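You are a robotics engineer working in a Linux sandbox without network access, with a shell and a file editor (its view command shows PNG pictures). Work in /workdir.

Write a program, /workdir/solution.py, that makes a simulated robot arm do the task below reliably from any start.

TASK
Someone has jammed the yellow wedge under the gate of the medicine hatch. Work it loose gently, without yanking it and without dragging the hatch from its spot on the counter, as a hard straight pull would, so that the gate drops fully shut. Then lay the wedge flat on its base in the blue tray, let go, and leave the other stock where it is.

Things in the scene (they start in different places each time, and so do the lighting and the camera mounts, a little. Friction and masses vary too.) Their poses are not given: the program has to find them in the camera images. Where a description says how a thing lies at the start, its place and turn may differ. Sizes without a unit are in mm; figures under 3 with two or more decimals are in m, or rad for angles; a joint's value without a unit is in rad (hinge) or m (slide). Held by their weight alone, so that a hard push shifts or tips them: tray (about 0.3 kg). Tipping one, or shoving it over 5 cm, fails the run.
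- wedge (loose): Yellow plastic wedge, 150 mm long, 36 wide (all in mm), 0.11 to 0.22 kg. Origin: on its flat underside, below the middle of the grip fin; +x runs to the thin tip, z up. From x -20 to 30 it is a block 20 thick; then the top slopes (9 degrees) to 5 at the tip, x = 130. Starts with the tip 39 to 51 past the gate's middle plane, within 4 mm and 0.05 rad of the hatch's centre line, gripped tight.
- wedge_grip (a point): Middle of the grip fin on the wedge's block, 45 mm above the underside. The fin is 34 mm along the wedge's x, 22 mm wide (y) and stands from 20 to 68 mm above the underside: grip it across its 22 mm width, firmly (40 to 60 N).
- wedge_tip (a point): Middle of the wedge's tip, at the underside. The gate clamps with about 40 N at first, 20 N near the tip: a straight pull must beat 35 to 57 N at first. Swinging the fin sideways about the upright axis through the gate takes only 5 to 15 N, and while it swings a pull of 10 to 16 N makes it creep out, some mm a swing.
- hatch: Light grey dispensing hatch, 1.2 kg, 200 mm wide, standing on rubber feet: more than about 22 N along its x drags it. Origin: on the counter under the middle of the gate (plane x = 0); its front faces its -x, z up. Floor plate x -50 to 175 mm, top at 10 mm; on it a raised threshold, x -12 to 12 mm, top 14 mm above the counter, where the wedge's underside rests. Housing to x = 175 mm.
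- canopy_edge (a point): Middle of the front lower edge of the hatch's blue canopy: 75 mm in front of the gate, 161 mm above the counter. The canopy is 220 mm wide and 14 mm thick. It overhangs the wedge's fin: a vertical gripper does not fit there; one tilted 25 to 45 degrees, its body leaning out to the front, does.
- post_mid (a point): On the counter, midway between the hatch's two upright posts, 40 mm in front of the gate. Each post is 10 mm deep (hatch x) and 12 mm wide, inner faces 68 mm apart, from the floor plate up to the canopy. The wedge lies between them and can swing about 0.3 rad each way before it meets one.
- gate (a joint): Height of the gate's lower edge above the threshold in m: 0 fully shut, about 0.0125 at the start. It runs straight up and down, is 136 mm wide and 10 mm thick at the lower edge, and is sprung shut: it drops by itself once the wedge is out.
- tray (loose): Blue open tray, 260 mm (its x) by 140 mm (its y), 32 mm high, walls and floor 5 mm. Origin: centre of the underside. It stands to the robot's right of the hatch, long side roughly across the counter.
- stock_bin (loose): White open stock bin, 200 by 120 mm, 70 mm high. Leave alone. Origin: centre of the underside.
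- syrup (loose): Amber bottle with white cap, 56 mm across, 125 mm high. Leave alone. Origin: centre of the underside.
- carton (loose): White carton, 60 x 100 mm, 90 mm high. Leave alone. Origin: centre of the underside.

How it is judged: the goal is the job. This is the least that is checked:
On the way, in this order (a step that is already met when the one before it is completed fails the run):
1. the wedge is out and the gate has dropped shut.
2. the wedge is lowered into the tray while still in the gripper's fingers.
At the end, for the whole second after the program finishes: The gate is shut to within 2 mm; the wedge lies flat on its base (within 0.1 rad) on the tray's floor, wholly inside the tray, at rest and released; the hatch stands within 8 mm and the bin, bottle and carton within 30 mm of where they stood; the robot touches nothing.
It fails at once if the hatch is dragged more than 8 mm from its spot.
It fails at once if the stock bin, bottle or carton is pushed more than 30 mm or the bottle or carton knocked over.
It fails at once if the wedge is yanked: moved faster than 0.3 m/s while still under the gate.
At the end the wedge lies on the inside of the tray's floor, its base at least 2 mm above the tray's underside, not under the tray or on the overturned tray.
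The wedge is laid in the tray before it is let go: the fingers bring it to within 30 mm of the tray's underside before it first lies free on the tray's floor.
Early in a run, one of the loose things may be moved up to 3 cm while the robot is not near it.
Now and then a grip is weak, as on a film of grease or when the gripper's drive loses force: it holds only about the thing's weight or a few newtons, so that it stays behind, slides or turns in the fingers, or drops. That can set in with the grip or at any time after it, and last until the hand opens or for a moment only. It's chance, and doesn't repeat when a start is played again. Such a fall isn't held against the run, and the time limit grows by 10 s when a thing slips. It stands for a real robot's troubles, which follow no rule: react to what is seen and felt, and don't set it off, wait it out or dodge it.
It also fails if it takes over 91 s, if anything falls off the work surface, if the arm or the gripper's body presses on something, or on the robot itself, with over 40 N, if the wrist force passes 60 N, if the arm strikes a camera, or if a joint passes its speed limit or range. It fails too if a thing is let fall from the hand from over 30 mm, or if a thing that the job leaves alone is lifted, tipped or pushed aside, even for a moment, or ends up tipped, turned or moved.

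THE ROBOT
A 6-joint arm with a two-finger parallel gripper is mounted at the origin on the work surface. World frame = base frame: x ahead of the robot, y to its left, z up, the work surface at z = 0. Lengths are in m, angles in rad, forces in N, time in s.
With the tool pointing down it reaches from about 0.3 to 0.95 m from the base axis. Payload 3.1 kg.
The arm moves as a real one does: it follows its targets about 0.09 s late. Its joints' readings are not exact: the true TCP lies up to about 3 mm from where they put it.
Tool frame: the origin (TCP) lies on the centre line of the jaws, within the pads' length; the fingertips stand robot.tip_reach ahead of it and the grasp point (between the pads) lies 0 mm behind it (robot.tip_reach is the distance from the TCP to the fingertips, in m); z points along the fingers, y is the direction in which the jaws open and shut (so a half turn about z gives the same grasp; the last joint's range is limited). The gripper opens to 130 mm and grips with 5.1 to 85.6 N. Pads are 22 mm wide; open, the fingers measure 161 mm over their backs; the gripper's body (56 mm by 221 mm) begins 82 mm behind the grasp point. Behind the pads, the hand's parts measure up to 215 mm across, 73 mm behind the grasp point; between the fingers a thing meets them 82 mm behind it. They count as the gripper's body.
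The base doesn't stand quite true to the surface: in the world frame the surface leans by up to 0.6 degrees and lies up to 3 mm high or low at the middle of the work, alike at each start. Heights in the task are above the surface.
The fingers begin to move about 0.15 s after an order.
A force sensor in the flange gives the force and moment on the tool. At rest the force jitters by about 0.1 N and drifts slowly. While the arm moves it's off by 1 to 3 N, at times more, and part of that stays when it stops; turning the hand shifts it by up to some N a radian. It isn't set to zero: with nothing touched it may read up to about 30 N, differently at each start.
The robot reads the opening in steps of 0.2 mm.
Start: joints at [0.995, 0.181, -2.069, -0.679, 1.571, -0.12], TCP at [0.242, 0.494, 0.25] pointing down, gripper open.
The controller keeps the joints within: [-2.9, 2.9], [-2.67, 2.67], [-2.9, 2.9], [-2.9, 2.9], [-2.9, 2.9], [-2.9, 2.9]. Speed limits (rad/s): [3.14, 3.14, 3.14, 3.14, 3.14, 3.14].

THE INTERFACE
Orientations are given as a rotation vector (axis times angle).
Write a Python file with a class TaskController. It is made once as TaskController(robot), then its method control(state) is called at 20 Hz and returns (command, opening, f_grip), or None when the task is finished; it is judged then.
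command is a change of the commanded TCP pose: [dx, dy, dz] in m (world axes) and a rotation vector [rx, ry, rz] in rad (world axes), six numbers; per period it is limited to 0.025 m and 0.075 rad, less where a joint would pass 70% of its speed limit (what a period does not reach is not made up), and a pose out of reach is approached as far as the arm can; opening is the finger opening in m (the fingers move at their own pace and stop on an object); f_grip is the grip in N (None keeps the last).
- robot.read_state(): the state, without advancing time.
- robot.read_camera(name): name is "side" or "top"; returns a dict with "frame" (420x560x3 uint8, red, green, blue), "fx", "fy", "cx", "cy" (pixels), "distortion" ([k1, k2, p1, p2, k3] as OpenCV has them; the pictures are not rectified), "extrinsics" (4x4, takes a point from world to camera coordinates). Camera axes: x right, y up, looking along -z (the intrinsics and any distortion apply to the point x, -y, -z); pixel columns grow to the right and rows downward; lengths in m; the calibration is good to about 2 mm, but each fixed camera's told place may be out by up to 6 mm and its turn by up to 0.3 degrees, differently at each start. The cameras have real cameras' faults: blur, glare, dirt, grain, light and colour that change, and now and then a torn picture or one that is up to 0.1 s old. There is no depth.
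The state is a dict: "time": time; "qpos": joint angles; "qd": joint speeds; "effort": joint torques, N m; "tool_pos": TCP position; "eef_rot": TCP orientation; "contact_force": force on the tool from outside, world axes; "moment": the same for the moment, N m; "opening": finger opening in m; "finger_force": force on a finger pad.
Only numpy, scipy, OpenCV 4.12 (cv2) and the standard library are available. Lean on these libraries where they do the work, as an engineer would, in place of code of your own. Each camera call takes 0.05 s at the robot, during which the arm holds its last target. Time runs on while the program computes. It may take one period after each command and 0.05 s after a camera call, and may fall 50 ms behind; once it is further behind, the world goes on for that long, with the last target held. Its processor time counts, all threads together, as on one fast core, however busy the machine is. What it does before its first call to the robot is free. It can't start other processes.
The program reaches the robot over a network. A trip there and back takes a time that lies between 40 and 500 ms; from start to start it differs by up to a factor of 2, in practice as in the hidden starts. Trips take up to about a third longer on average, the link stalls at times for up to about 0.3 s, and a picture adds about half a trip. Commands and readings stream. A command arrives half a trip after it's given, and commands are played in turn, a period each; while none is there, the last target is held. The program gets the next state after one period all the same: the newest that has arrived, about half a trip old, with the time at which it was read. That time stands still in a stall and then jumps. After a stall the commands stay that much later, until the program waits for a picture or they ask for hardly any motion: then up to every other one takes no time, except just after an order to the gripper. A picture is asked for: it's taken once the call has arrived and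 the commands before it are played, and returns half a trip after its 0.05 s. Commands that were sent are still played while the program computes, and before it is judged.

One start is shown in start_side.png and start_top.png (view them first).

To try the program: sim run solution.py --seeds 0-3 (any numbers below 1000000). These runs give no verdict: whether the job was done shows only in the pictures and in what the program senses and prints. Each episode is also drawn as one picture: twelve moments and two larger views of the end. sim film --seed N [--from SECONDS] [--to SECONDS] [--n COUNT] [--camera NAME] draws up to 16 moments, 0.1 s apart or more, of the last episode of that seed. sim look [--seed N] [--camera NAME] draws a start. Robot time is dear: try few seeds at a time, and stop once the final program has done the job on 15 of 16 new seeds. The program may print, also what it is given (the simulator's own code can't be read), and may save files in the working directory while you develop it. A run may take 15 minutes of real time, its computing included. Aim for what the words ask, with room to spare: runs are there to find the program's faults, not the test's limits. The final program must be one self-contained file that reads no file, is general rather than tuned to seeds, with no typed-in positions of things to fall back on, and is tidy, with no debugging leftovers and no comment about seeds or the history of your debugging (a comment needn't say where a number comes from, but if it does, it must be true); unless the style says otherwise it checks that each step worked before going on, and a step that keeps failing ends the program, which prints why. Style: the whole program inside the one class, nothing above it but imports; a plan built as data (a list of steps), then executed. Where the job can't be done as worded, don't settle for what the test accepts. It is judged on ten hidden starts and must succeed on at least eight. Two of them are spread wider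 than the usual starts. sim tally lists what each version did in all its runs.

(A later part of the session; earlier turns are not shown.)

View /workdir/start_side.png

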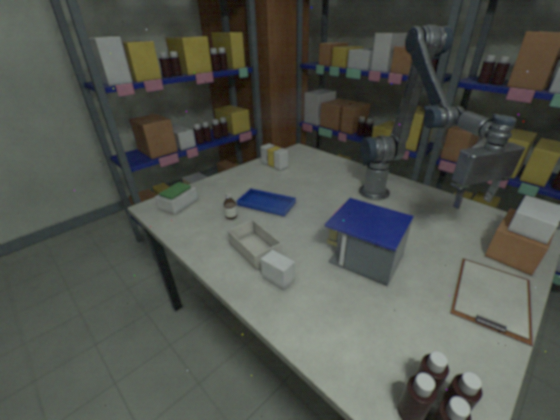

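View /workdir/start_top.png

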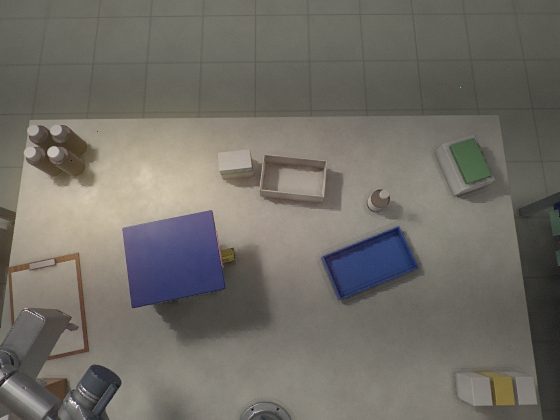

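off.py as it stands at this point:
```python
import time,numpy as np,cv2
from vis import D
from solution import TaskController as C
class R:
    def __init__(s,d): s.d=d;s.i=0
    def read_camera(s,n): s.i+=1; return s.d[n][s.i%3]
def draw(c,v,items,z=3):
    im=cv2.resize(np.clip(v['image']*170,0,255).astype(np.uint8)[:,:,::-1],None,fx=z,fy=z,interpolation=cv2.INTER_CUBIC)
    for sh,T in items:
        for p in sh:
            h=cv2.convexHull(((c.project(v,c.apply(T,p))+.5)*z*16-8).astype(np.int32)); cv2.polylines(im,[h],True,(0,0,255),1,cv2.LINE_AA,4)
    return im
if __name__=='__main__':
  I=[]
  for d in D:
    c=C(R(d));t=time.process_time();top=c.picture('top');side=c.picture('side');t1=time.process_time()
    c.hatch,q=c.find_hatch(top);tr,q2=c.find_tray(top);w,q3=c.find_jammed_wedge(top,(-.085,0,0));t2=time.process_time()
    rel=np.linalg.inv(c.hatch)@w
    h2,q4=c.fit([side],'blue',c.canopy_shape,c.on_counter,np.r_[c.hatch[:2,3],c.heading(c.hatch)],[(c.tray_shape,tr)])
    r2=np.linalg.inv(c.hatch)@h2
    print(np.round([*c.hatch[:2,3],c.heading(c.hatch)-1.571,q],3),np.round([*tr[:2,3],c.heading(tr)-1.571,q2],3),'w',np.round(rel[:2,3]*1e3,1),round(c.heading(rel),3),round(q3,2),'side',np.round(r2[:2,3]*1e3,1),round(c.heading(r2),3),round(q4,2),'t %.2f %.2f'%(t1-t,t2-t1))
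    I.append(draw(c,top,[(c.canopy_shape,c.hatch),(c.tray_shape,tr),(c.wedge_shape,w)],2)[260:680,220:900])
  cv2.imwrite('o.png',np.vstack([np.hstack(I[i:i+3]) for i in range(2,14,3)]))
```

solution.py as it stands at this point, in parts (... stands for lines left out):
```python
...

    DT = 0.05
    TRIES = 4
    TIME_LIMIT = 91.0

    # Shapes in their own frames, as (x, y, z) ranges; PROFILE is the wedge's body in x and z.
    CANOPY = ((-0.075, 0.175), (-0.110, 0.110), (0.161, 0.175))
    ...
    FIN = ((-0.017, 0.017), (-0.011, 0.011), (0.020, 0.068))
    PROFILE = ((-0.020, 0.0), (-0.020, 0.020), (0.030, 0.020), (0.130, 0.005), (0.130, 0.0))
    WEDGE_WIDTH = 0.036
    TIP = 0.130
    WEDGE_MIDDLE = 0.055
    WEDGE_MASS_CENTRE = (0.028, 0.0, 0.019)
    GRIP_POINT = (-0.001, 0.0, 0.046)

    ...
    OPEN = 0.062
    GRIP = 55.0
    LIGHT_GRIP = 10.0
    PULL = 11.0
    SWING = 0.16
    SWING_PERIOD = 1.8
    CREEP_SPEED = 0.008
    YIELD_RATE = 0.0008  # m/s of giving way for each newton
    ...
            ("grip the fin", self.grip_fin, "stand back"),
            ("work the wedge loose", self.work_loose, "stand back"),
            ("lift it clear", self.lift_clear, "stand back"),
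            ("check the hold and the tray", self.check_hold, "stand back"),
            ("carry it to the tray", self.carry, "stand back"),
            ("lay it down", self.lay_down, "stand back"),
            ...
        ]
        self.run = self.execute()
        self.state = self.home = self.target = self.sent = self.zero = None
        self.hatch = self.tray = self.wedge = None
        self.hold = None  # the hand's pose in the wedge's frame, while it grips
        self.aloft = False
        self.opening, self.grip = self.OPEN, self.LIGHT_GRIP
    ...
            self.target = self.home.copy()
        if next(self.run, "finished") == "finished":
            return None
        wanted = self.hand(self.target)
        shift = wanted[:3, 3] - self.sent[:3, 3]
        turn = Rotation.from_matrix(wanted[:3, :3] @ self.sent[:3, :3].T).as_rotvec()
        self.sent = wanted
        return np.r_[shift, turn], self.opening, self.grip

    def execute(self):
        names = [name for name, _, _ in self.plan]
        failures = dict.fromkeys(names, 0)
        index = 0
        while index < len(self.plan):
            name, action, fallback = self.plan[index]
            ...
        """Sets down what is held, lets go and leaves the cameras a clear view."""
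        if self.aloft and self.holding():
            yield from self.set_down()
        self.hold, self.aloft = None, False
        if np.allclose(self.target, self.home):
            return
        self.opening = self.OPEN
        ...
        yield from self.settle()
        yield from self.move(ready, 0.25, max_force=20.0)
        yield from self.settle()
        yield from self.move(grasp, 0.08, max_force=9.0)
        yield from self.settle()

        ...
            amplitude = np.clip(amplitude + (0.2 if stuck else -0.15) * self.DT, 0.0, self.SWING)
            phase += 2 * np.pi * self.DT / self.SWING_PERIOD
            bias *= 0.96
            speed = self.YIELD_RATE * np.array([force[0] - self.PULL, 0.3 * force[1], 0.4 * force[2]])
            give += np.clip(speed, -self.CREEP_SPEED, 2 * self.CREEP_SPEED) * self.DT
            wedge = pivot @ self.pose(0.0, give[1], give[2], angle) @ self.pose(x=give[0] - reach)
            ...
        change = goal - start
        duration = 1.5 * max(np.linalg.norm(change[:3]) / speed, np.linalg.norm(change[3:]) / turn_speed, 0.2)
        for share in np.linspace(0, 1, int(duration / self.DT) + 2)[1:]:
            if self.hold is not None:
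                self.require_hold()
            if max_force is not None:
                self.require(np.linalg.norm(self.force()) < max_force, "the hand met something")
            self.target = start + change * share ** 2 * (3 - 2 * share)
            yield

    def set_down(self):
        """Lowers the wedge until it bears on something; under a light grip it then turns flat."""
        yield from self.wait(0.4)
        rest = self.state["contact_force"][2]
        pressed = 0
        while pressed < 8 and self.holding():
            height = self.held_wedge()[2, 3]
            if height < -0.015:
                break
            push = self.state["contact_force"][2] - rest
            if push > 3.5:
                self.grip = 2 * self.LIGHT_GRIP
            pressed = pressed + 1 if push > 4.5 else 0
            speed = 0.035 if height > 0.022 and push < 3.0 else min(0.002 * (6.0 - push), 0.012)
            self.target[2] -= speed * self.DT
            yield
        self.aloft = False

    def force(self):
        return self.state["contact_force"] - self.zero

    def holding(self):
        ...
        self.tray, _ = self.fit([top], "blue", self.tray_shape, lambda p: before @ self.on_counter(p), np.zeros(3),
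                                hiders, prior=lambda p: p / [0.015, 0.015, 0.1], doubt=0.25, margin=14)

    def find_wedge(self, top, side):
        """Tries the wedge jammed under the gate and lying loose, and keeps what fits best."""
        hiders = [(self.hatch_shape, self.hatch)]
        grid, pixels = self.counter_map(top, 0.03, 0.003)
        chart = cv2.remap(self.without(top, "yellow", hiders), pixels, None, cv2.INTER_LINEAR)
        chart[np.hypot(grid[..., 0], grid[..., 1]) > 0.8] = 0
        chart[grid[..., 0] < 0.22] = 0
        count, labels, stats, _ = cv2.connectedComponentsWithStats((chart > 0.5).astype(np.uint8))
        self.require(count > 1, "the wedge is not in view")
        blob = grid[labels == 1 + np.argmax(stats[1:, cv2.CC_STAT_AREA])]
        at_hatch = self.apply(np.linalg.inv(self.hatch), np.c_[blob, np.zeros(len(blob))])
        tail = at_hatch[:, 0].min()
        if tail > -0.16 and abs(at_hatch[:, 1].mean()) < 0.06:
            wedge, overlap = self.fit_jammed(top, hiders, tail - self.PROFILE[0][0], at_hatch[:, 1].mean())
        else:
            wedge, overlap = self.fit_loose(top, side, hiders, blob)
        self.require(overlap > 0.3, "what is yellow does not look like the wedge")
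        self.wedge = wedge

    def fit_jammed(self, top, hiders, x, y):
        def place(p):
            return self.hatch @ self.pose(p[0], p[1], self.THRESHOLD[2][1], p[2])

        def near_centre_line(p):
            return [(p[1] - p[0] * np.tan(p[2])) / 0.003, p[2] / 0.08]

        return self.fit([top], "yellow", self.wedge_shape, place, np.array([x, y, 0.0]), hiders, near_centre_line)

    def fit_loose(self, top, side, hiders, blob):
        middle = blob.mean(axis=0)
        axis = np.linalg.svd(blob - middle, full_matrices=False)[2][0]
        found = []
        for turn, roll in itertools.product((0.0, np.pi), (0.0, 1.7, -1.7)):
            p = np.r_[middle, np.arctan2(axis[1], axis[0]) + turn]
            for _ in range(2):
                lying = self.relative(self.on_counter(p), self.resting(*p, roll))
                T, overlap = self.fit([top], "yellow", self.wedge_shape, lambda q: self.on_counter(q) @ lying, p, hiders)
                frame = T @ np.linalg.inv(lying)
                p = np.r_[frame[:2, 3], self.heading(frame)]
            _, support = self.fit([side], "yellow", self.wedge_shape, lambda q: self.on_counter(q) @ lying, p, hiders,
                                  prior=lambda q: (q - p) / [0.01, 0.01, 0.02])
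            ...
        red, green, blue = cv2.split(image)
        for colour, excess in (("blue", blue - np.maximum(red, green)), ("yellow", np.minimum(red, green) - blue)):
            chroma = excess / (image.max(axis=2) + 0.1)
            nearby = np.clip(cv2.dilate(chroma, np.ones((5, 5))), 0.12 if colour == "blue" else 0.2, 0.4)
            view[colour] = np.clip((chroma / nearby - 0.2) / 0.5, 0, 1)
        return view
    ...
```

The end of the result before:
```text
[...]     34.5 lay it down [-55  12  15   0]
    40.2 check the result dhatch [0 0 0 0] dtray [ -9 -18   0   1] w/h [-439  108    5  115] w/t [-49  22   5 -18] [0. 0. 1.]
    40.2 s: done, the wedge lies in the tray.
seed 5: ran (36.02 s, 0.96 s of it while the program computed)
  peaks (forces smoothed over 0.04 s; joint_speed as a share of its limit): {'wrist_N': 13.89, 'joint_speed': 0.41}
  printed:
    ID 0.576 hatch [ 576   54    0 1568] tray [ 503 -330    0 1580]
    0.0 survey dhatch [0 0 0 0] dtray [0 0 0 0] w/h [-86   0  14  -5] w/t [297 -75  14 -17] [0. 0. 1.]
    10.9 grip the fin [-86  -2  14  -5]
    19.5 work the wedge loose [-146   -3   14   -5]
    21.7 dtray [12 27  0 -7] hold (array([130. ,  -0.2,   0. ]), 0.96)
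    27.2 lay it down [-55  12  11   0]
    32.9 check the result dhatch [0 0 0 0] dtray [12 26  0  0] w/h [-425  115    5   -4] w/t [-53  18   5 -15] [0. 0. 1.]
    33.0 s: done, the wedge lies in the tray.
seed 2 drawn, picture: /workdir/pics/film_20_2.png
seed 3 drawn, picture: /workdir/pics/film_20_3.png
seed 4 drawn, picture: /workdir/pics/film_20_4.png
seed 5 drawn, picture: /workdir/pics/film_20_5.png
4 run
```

```bash
cd /workdir; python3 plot.py data/r_0.574.pkl data/r_0.552.pkl; cat > off2.py <<'E'
from off import *
I=[]
for d in D:
    c=C(R(d));top=c.picture('top');side=c.picture('side');c.find_hatch(top);c.find_tray(top)
    try: c.find_wedge(top,side); rel=c.relative(c.hatch,c.wedge); print(np.round(rel[:3,3]*1e3,1),round(c.heading(rel),3))
    except RuntimeError as e: print(e)
    I.append((np.dstack([top['blue'],top['yellow'],top['yellow']])*255).astype(np.uint8))
cv2.imwrite('o.png',np.vstack([np.hstack(I[i:i+4]) for i in range(0,12,4)]))
E
python3 off2.py
```

View /workdir/p0.png

View /workdir/p1.png

View /workdir/o.png

```text
what is yellow does not look like the wedge
what is yellow does not look like the wedge
[-86.4   1.3  14. ] -0.002
[-83.1  -3.1  14. ] 0.023
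what is yellow does not look like the wedge
[-86.2   0.2  14. ] -0.003
what is yellow does not look like the wedge
[-80.5  -2.7  14. ] 0.025
[-87.6  -0.5  14. ] 0.004
[-80.6   1.1  14. ] -0.009
[-89.3   0.6  14. ] -0.002
[-80.7  -1.2  14. ] 0.016
[-87.8  -0.5  14. ] 0.001
[-80.4  -0.7  14. ] 0.008
```

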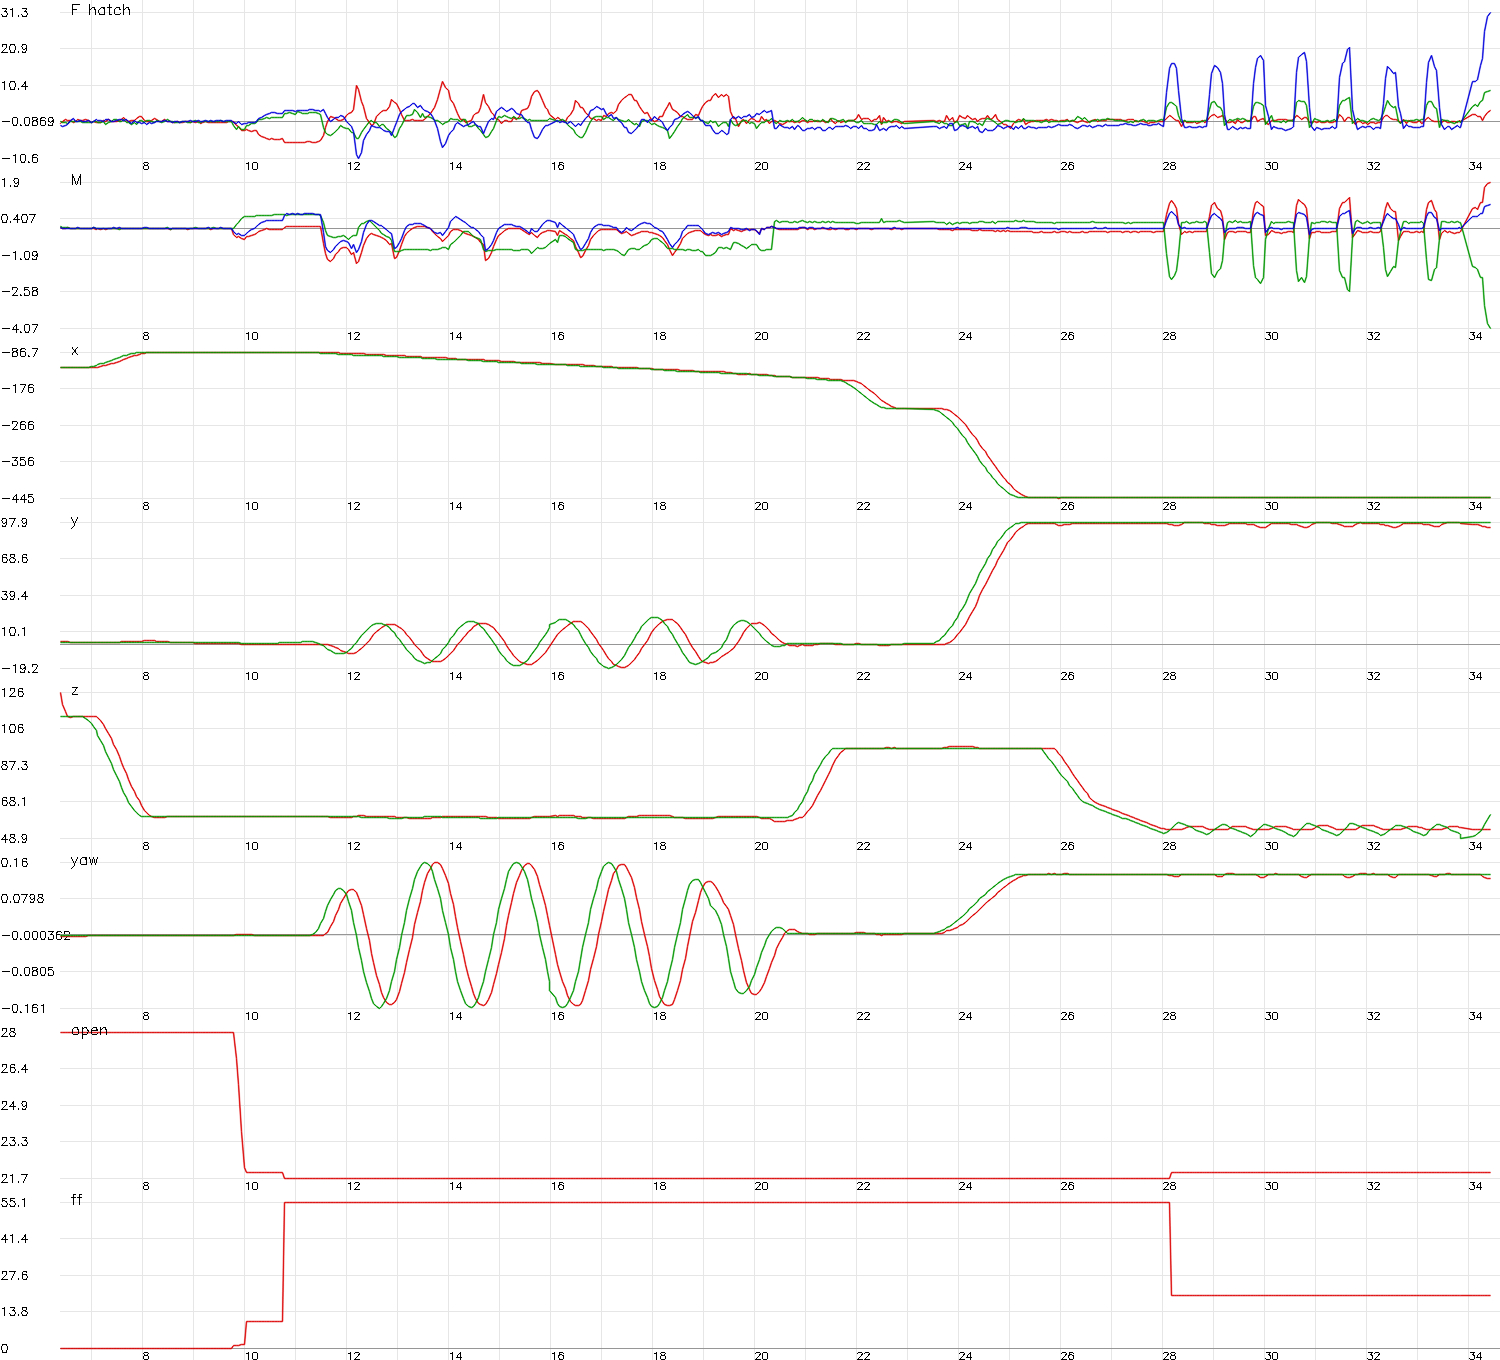

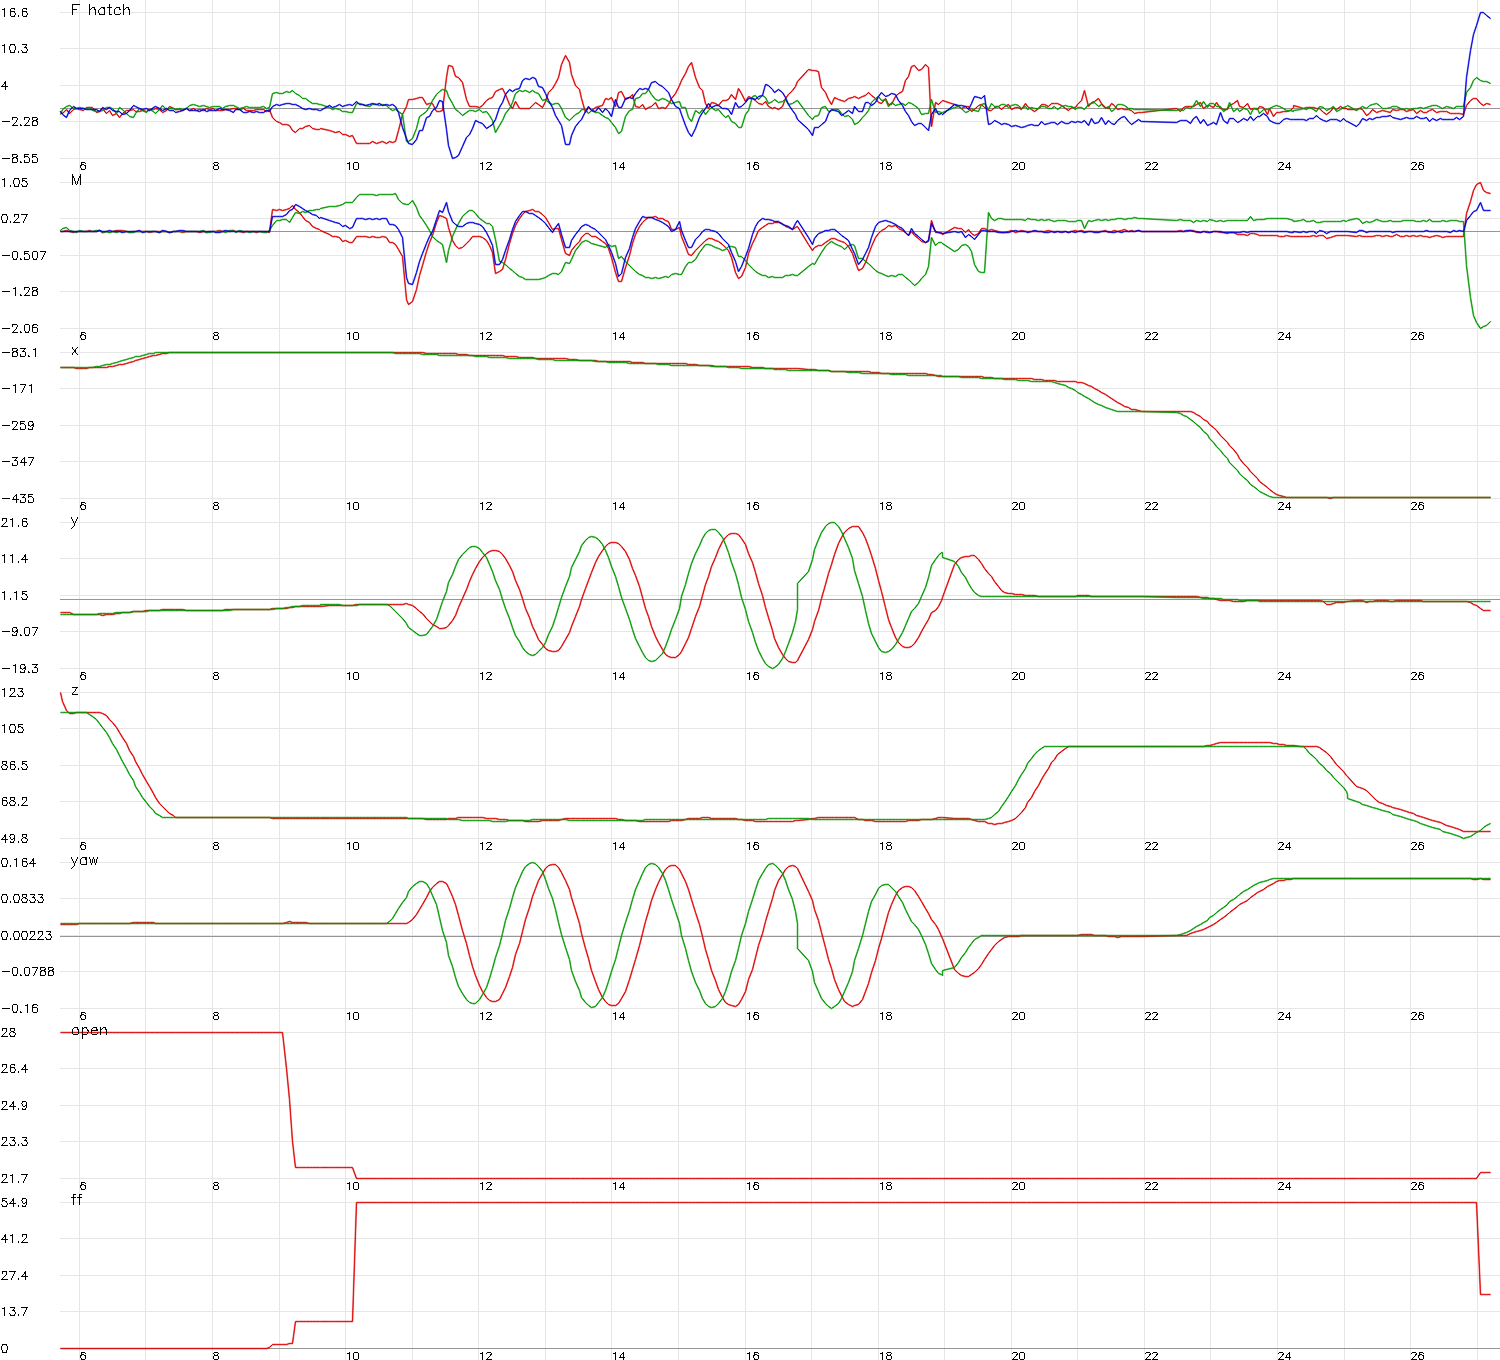

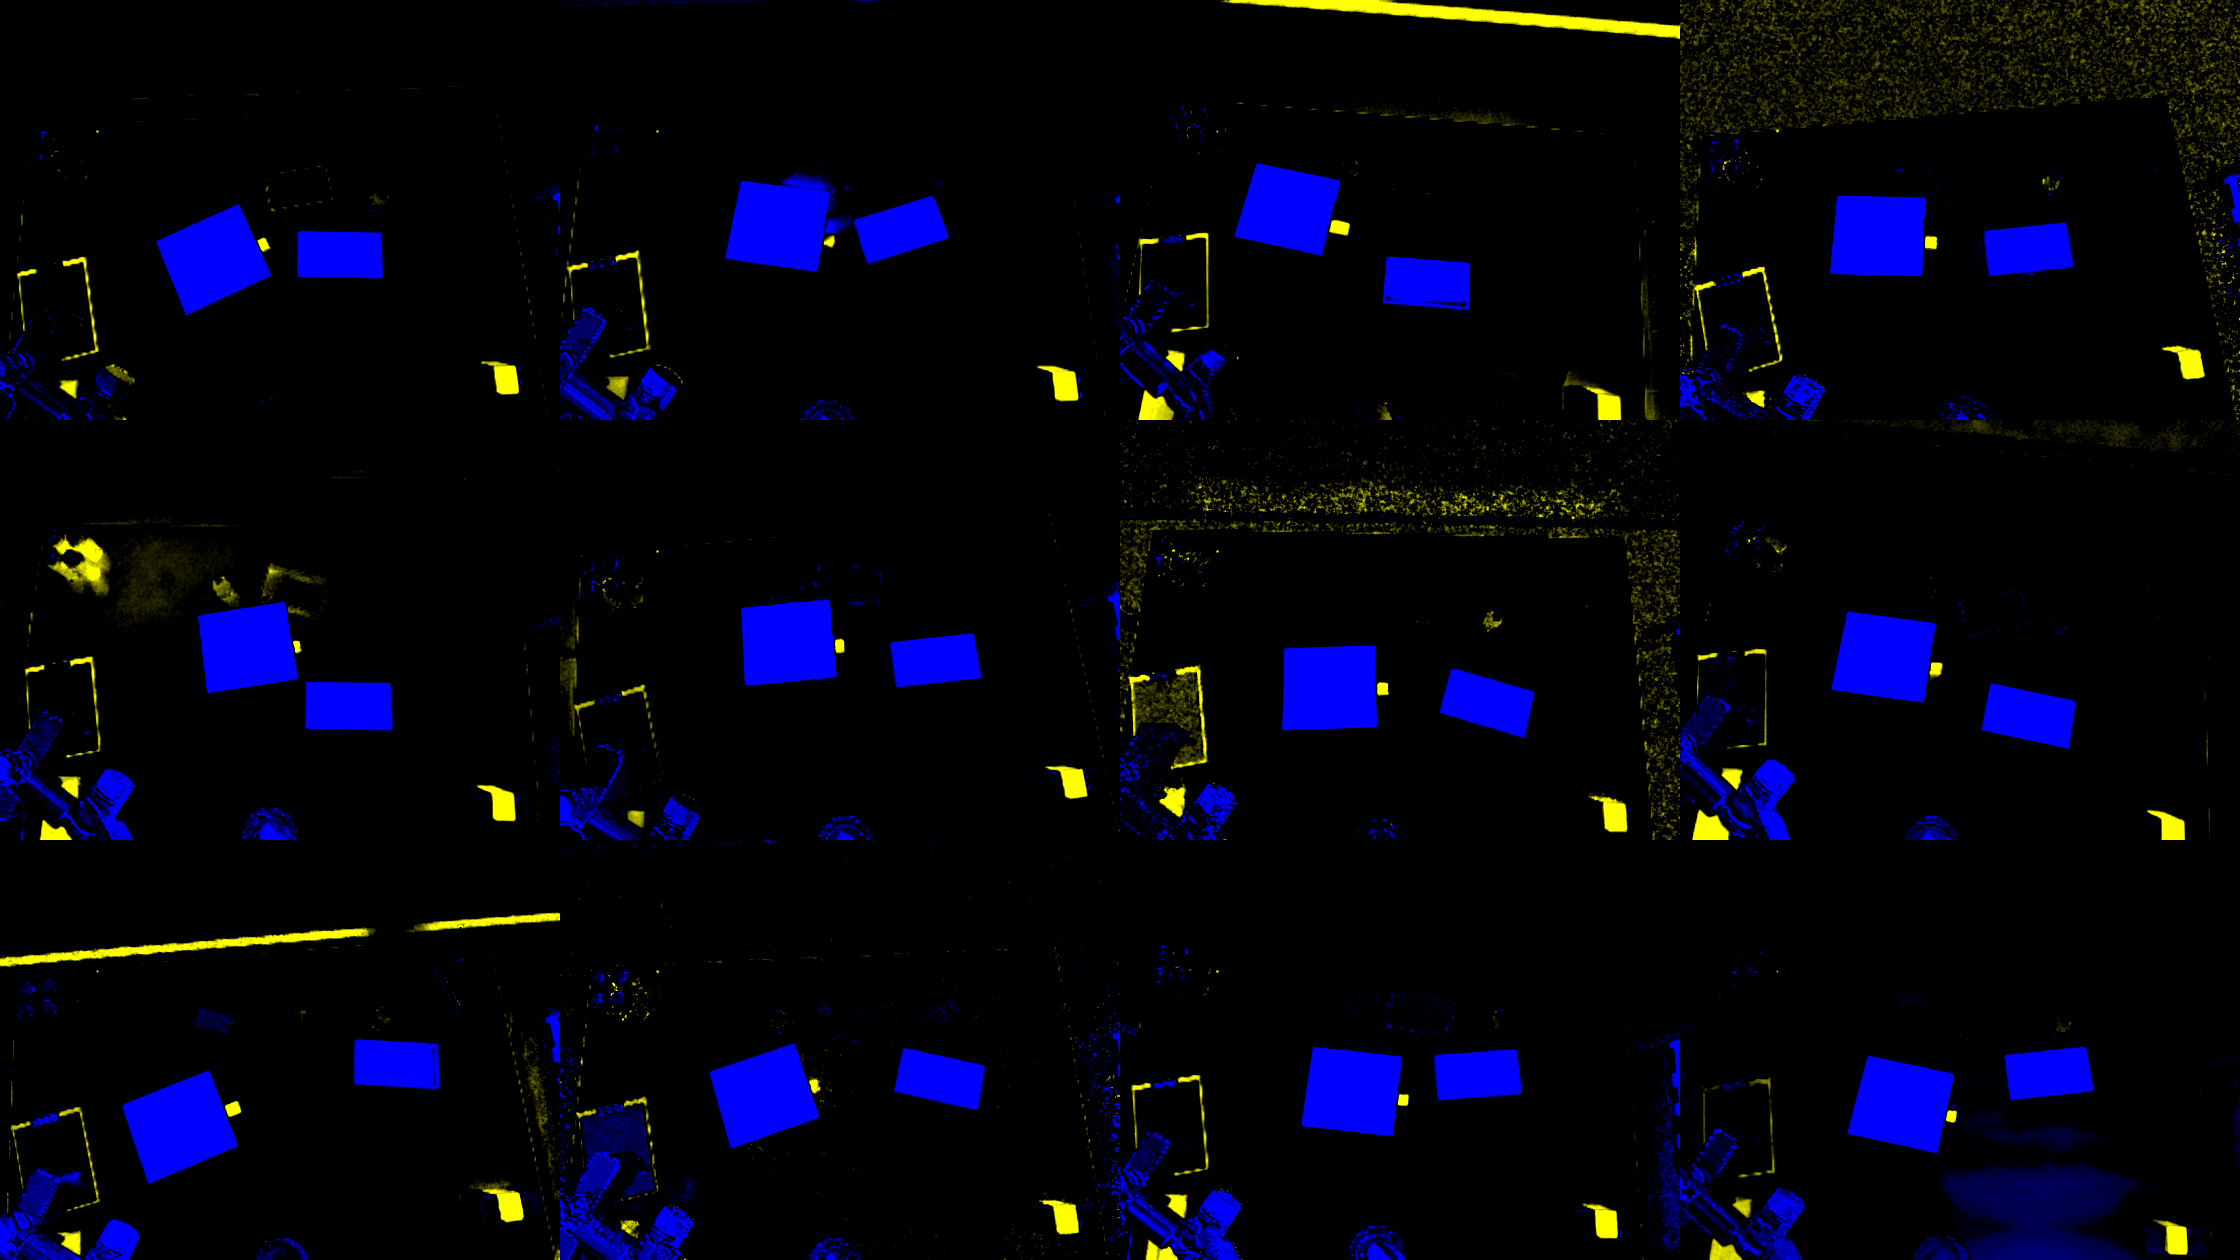

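```bash
cd /workdir; cat > ed.py <<'E'
def sub(a,b,new,incl=False):
    s=open('solution.py').read(); i=s.index(a); j=s.index(b,i+1) if b else i+len(a)
    open('solution.py','w').write(s[:i]+new+s[j:])
def rep(a,new):
    s=open('solution.py').read(); assert s.count(a)==1,(a,s.count(a)); open('solution.py','w').write(s.replace(a,new))
E
python3 - <<'E'
from ed import *
rep("    TIME_LIMIT = 91.0\n","")
rep("    PULL = 11.0\n","    PULL = 11.0\n    PRESS = 2.0  # downwards, to keep the hatch on its feet\n")
rep("0.4 * force[2]]","0.4 * (force[2] - self.PRESS)]")
rep("    TIP = 0.130\n","    TIP = 0.130\n    JAMMED_DEPTH = 0.045  # of the tip past the gate, give or take 6 mm\n")
sub("        wanted = self.hand(self.target)","    def execute",'''        wanted = self.hand(self.target)
        shift = wanted[:3, 3] - self.sent[:3, 3]
        turn = Rotation.from_matrix(wanted[:3, :3] @ self.sent[:3, :3].T).as_rotvec()
        excess = max(1.0, np.linalg.norm(shift) / 0.024, np.linalg.norm(turn) / 0.07)
        shift, turn = shift / excess, turn / excess
        self.sent[:3, 3] += shift
        self.sent[:3, :3] = Rotation.from_rotvec(turn).as_matrix() @ self.sent[:3, :3]
        return np.r_[shift, turn], self.opening, self.grip

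''')
rep("self.move(grasp, 0.08, max_force=9.0)","self.move(grasp, 0.035, max_force=8.0)")
sub("            if max_force is not None:","            self.target = start",'''            if max_force is not None and np.linalg.norm(self.force()) > max_force:
                self.target[:3] = self.state["tool_pos"]
                raise RuntimeError("the hand met something")
''')
sub("    def set_down","    def force",'''    def set_down(self):
        """Lowers the wedge until it bears on something; if that is its tip, it turns flat in a lighter grip."""
        yield from self.wait(0.4)
        rest = self.state["contact_force"][2]
        pressed = 0
        while pressed < 12 and self.holding():
            height = self.held_wedge()[2, 3]
            self.require(height > -0.02, "the wedge met no support")
            push = self.state["contact_force"][2] - rest
            if push > 4.0:
                pressed += 1
                self.grip = self.LIGHT_GRIP
                self.target[2] += self.YIELD_RATE * max(push - 10.0, 0.0) * self.DT
            else:
                pressed = 0
                self.target[2] -= (0.014 if height > 0.014 else 0.006) * self.DT
            yield
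        self.aloft = False

''')
rep('''            self.require(height > -0.02, "the wedge met no support")
''','''            if height < -0.015:
                break
''')
sub("    def find_wedge","    def fit_loose",'''    def find_wedge(self, top, side):
        """Looks under the gate at first, and later round where the wedge was last held."""
        hiders = [(self.hatch_shape, self.hatch)]
        if self.last_held is None:
            wedge, overlap = self.fit_jammed(top, hiders, self.JAMMED_DEPTH - self.TIP, 0.0, 0.002)
        else:
            blob = self.yellow_blob(top, hiders)
            x, y, _ = self.apply(np.linalg.inv(self.hatch), blob).T
            if x.min() > -0.16 and abs(y.mean()) < 0.06:
                wedge, overlap = self.fit_jammed(top, hiders, x.min() - self.PROFILE[0][0], y.mean(), 0.02)
            else:
                wedge, overlap = self.fit_loose(top, side, hiders, blob[:, :2])
        self.require(overlap > 0.15, "the wedge is not in view")
        self.wedge = wedge

    def yellow_blob(self, top, hiders):
        """Points of the yellow patch that is largest and nearest to where the wedge was last held."""
        height = 0.03
        grid, pixels = self.counter_map(top, height, 0.003)
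        chart = cv2.remap(self.without(top, "yellow", hiders), pixels, None, cv2.INTER_LINEAR)
        solid = cv2.morphologyEx((chart > 0.6).astype(np.uint8), cv2.MORPH_OPEN, np.ones((4, 4), np.uint8))
        count, labels = cv2.connectedComponents(solid)
        self.require(count > 1, "nothing yellow is in view")
        nearness = np.exp(-((grid - self.last_held) ** 2).sum(axis=2) / 0.15 ** 2)
        blob = grid[labels == 1 + np.argmax(np.bincount(labels.ravel(), nearness.ravel())[1:])]
        return np.c_[blob, np.full(len(blob), height)]

    def fit_jammed(self, top, hiders, x, y, leeway):
        """Fits the wedge on the threshold, from a guess of its x and y in the hatch's frame."""
        def place(p):
            return self.hatch @ self.pose(p[0], p[1], self.THRESHOLD[2][1], p[2])

        def prior(p):
            off_centre = p[1] - p[0] * np.tan(p[2])
            return [(p[0] - x) / leeway, p[1] / (2 * leeway), off_centre / 0.003, p[2] / 0.06]

        return self.fit([top], "yellow", self.wedge_shape, place, np.array([x, y, 0.0]), hiders, prior)

''')
rep('0.12 if colour == "blue" else 0.2','0.13')
rep("        self.hatch = self.tray = self.wedge = None\n","        self.hatch = self.tray = self.wedge = self.last_held = None\n")
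rep('''        self.hold, self.aloft = None, False
''','''        if self.hold is not None:
            self.last_held = self.apply(self.held_wedge(), [self.WEDGE_MIDDLE, 0.0, 0.0])[:2]
        self.hold, self.aloft = None, False
''')
E
python3 off2.py
cat > inj_tail.py <<'E'

Dev=TaskController
class TaskController(Dev):
    done=False
    def inject(s,n,g):
        if s.done or s.h0 is None: yield from g; return
        k=int(round(s.h0[0,3]*1000))
        step,tick,kind=CASES[min(CASES,key=lambda c:abs(c-k))]
        if n!=step: yield from g; return
        s.done=True; print('INJECT',step,tick,kind)
        for i,_ in enumerate(g):
            if kind=='drop':
                if i==tick: s.opening=.034
                if i==tick+8: s.opening=0.
            if kind=='weak' and i==tick: s.grip=5.1
            yield
        s.opening=0.
E
cat > mk.sh <<'E'
(cat solution.py dev_tail.py; echo "CASES=$1"; cat inj_tail.py) > inj.py
cat solution.py dev_tail.py > dev.py
E
sh mk.sh "{545:('work the wedge loose',70,'drop'),449:('lift it clear',14,'drop'),502:('carry it to the tray',12,'drop'),438:('carry it to the tray',32,'drop')}"; sim run inj.py --seeds 3,6,7,8
```

```text
[-85.6   2.3  14. ] -0.019
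[-82.2   2.9  14. ] -0.028
[-86.    1.2  14. ] -0.001
[-83.6  -3.   14. ] 0.02
[-85.4   0.5  14. ] -0.003
[-85.9   0.2  14. ] -0.003
[-84.1   0.3  14. ] -0.001
[-82.1  -2.7  14. ] 0.029
[-86.8  -0.5  14. ] 0.003
[-82.1   1.   14. ] -0.007
[-87.9   0.6  14. ] -0.002
[-82.   -1.3  14. ] 0.018
[-87.   -0.5  14. ] 0.001
[-82.4  -0.3  14. ] 0.019
seed 3: ran (38.81 s, 1.42 s of it while the program computed)
  peaks (forces smoothed over 0.04 s; joint_speed as a share of its limit): {'wrist_N': 11.21, 'joint_speed': 0.41}
  printed:
    ID 0.545 hatch [ 545   21    0 1752] tray [ 383 -234    0 1579]
    0.0 survey dhatch [0 0 0 0] dtray [0 0 0 0] w/h [-86   0  14  -2] w/t [ 169 -178   14  170] [0. 0. 1.]
    11.7 grip the fin [-86   0  14  -2]
    INJECT work the wedge loose 70 drop
    20.4 work the wedge loose [-145    0   12    0]
    22.6 dtray [ -7 -21   0   1] hold (array([130.9,   1.9,   0. ]), 0.94)
    29.7 lay it down [-55  12   7   0]
    35.4 check the result dhatch [0 0 0 0] dtray [ -8 -21   0  -2] w/h [-282  208    5 -173] w/t [-52  13   5   1] [0. 0. 1.]
    35.5 s: done, the wedge lies in the tray.
seed 6: ran (58.86 s, 1.32 s of it while the program computed)
  peaks (forces smoothed over 0.04 s; joint_speed as a share of its limit): {'wrist_N': 8.86, 'joint_speed': 0.41}
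  printed:
    ID 0.449 hatch [ 449   88    0 1629] tray [ 421 -319    0 1310]
    0.0 survey dhatch [0 0 0 0] dtray [0 0 0 0] w/h [-84   0  14   0] w/t [320  52  14 319] [0. 0. 1.]
    12.1 grip the fin [-84  -1  14   0]
    20.9 work the wedge loose [-146    0   13   -5]
    INJECT lift it clear 14 drop
    22.6 s: 'lift it clear' failed: the wedge slipped out of the fingers
    28.1 survey dhatch [0 0 0 0] dtray [  4 -24   0   0] w/h [-156   16    2 -188] w/t [243  68   2 131] [0.07 0.   1.  ]
    40.7 grip the fin [-156   16    2 -188]
    40.7 work the wedge loose [-156   16    2 -188]
    43.1 dtray [  3 -24   0  -1] hold (array([129. ,   1.3,   0. ]), 0.96)
    50.1 lay it down [-55  12   7   0]
    56.1 check the result dhatch [0 0 0 0] dtray [  4 -24   0   0] w/h [-458   58    5 -327] w/t [-57  13   5  -8] [0. 0. 1.]
    56.1 s: done, the wedge lies in the tray.
seed 7: ran (61.62 s, 3.55 s of it while the program computed)
  peaks (forces smoothed over 0.04 s; joint_speed as a share of its limit): {'wrist_N': 15.72, 'joint_speed': 0.42}
  printed:
    ID 0.502 hatch [ 502  124    0 1540] tray [ 392 -253    0 1469]
    0.0 survey dhatch [0 0 0 0] dtray [0 0 0 0] w/h [-82  -3  14  29] w/t [305 -79  14 101] [0. 0. 1.]
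    12.3 grip the fin [-82  -4  14  29]
    22.4 work the wedge loose [-150   -1   12   -1]
    24.6 dtray [-9 15  0 12] hold (array([130.6,  -1.8,  -0. ]), 0.96)
    INJECT carry it to the tray 12 drop
    26.6 s: 'carry it to the tray' failed: the wedge slipped out of the fingers
    32.2 survey dhatch [0 0 0 0] dtray [-9 14  0  7] w/h [-292   50   38 -382] w/t [ 101  -56   38 -318] [-0.25 -0.    0.97]
    46.0 grip the fin [-292   50   38 -382]
    46.0 work the wedge loose [-292   50   38 -382]
    46.5 dtray [-9 13  0  7] hold (array([125.1,  -2.1,   0. ]), 0.96)
    52.3 lay it down [-55  12  14   0]
    58.0 check the result dhatch [0 0 0 0] dtray [-9 13  0  4] w/h [-444  129    5  -66] w/t [-56  14   5   2] [0. 0. 1.]
    58.1 s: done, the wedge lies in the tray.
seed 8: stopped at 91.01 s: out of time (91.01 s, 3.08 s of it while the program computed)
  peaks (forces smoothed over 0.04 s; joint_speed as a share of its limit): {'wrist_N': 6.11, 'joint_speed': 0.37}
  printed:
    ID 0.438 hatch [ 438  188    0 1870] tray [ 557 -417    0 1420]
    0.0 survey dhatch [0 0 0 0] dtray [0 0 0 0] w/h [-87   0  14   3] w/t [502 170  14 453] [0. 0. 1.]
    12.3 grip the fin [-87  -1  14   3]
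    20.7 work the wedge loose [-147    0   13   -6]
    23.0 dtray [  5 -15   0  -4] hold (array([129.3,  -1.4,   0. ]), 0.96)
    INJECT carry it to the tray 32 drop
    26.2 s: 'carry it to the tray' failed: the wedge slipped out of the fingers
    31.9 survey dhatch [0 0 0 0] dtray [  5 -15   0  -4] w/h [-362   14    5 2818] w/t [  243    79     5 -3010] [0.22 0.   0.97]
    44.1 s: 'grip the fin' failed: the fingers closed to 0 mm
    48.9 survey dhatch [0 0 0 0] dtray [  5 -15   0  -4] w/h [-362   14    5 2819] w/t [  243    79     5 -3010] [0.22 0.   0.97]
    61.2 s: 'grip the fin' failed: the fingers closed to 0 mm
    66.1 survey dhatch [0 0 0 0] dtray [  5 -15   0  -4] w/h [-362   14    5 2818] w/t [  243    79     5 -3010] [0.22 0.   0.97]
    78.0 s: 'grip the fin' failed: the fingers closed to 0 mm
    82.8 survey dhatch [0 0 0 0] dtray [  5 -15   0  -4] w/h [-362   14    5 2819] w/t [  243    79     5 -3010] [0.22 0.   0.97]
seed 3 drawn, picture: /workdir/pics/film_24_3.png
seed 6 drawn, picture: /workdir/pics/film_24_6.png
seed 7 drawn, picture: /workdir/pics/film_24_7.png
seed 8 drawn, picture: /workdir/pics/film_24_8.png
4 run
```

View /workdir/pics/film_24_8.png

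```bash
cd /workdir; cat > off3.py <<'E'
import pickle,glob,sys,numpy as np,cv2
from solution import TaskController as C
class R:
    def __init__(s,p): s.p=list(p)
    def read_camera(s,n): return s.p.pop(0)[2]
def surveys(files):
    for f in files:
        P=pickle.load(open(f,'rb'))['pics']; P=[p for p in P if not p[0].startswith('check the hold')]
        for i in range(6,len(P)-5,6): yield f,P[i:i+6]
def crop(c,v,T,z,r):
    im=cv2.resize(np.clip(v['frame']*(190/np.percentile(v['frame'],85)),0,255).astype(np.uint8)[:,:,::-1],None,fx=z,fy=z,interpolation=cv2.INTER_CUBIC)
    m=cv2.resize((v['yellow']*255).astype(np.uint8),None,fx=z,fy=z,interpolation=cv2.INTER_NEAREST)[...,None].repeat(3,2)
    for p in c.wedge_shape:
        h=cv2.convexHull(((c.project(v,c.apply(T,p))+.5)*z*16-8).astype(np.int32)); cv2.polylines(m,[h],True,(0,0,255),1,cv2.LINE_AA,4)
    u=((c.project(v,c.apply(T,[[.055,0,.02]]))[0])*z)
    return np.vstack([cv2.getRectSubPix(x,(r,r*2//3),tuple(map(float,u))) for x in(im,m)])
if __name__=='__main__':
  I=[]
  for f,P in surveys(sys.argv[1:]):
    c=C(R(P));top=c.picture('top');side=c.picture('side');c.find_hatch(top);c.find_tray(top)
    c.last_held=P[0][3].get('last_held',None)
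    if c.last_held is None: c.last_held=c.tray[:2,3]+[0,.08]
    c.find_wedge(top,side); print(f,P[0][0],np.round(c.wedge[:3,3],3),round(c.heading(c.wedge),2),np.round(c.wedge[2,:3],2))
    I.append(np.hstack([crop(c,top,c.wedge,4,300),crop(c,side,c.wedge,5,300)]))
  while len(I)%3: I.append(I[0]*0)
  cv2.imwrite('o.png',np.vstack([np.hstack(I[i:i+3]) for i in range(0,len(I),3)]))
E
python3 off3.py data/r_*
```

View /workdir/o.png

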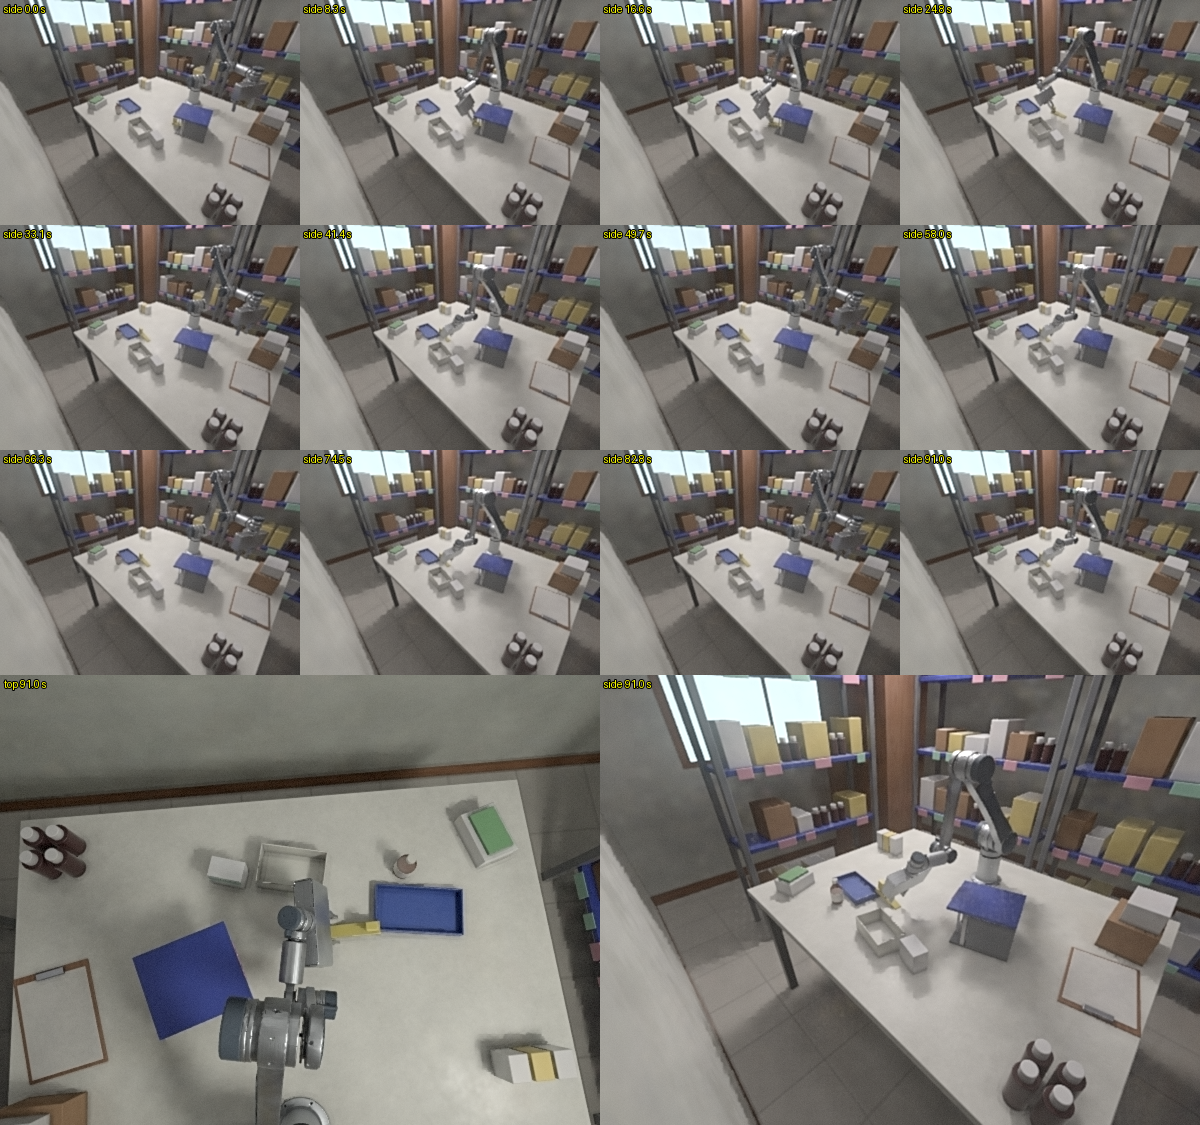

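```text
data/r_0.449.pkl survey [ 0.442 -0.069  0.002] 1.44 [0.07 0.   1.  ]
data/r_0.449.pkl check the result [ 0.418 -0.373  0.005] 1.3 [0. 0. 1.]
data/r_0.502.pkl survey [ 0.443 -0.166  0.038] 1.16 [-0.25 -0.    0.97]
data/r_0.502.pkl check the result [ 0.36  -0.316  0.005] 1.47 [0. 0. 1.]
data/r_0.545.pkl check the result [ 0.391 -0.294  0.005] 1.58 [0. 0. 1.]
data/r_0.552.pkl check the result [ 0.505 -0.291  0.005] 1.59 [0. 0. 1.]
data/r_0.574.pkl check the result [ 0.411 -0.185  0.005] 1.56 [0. 0. 1.]
data/r_0.576.pkl check the result [ 0.46  -0.37   0.005] 1.56 [0. 0. 1.]
```

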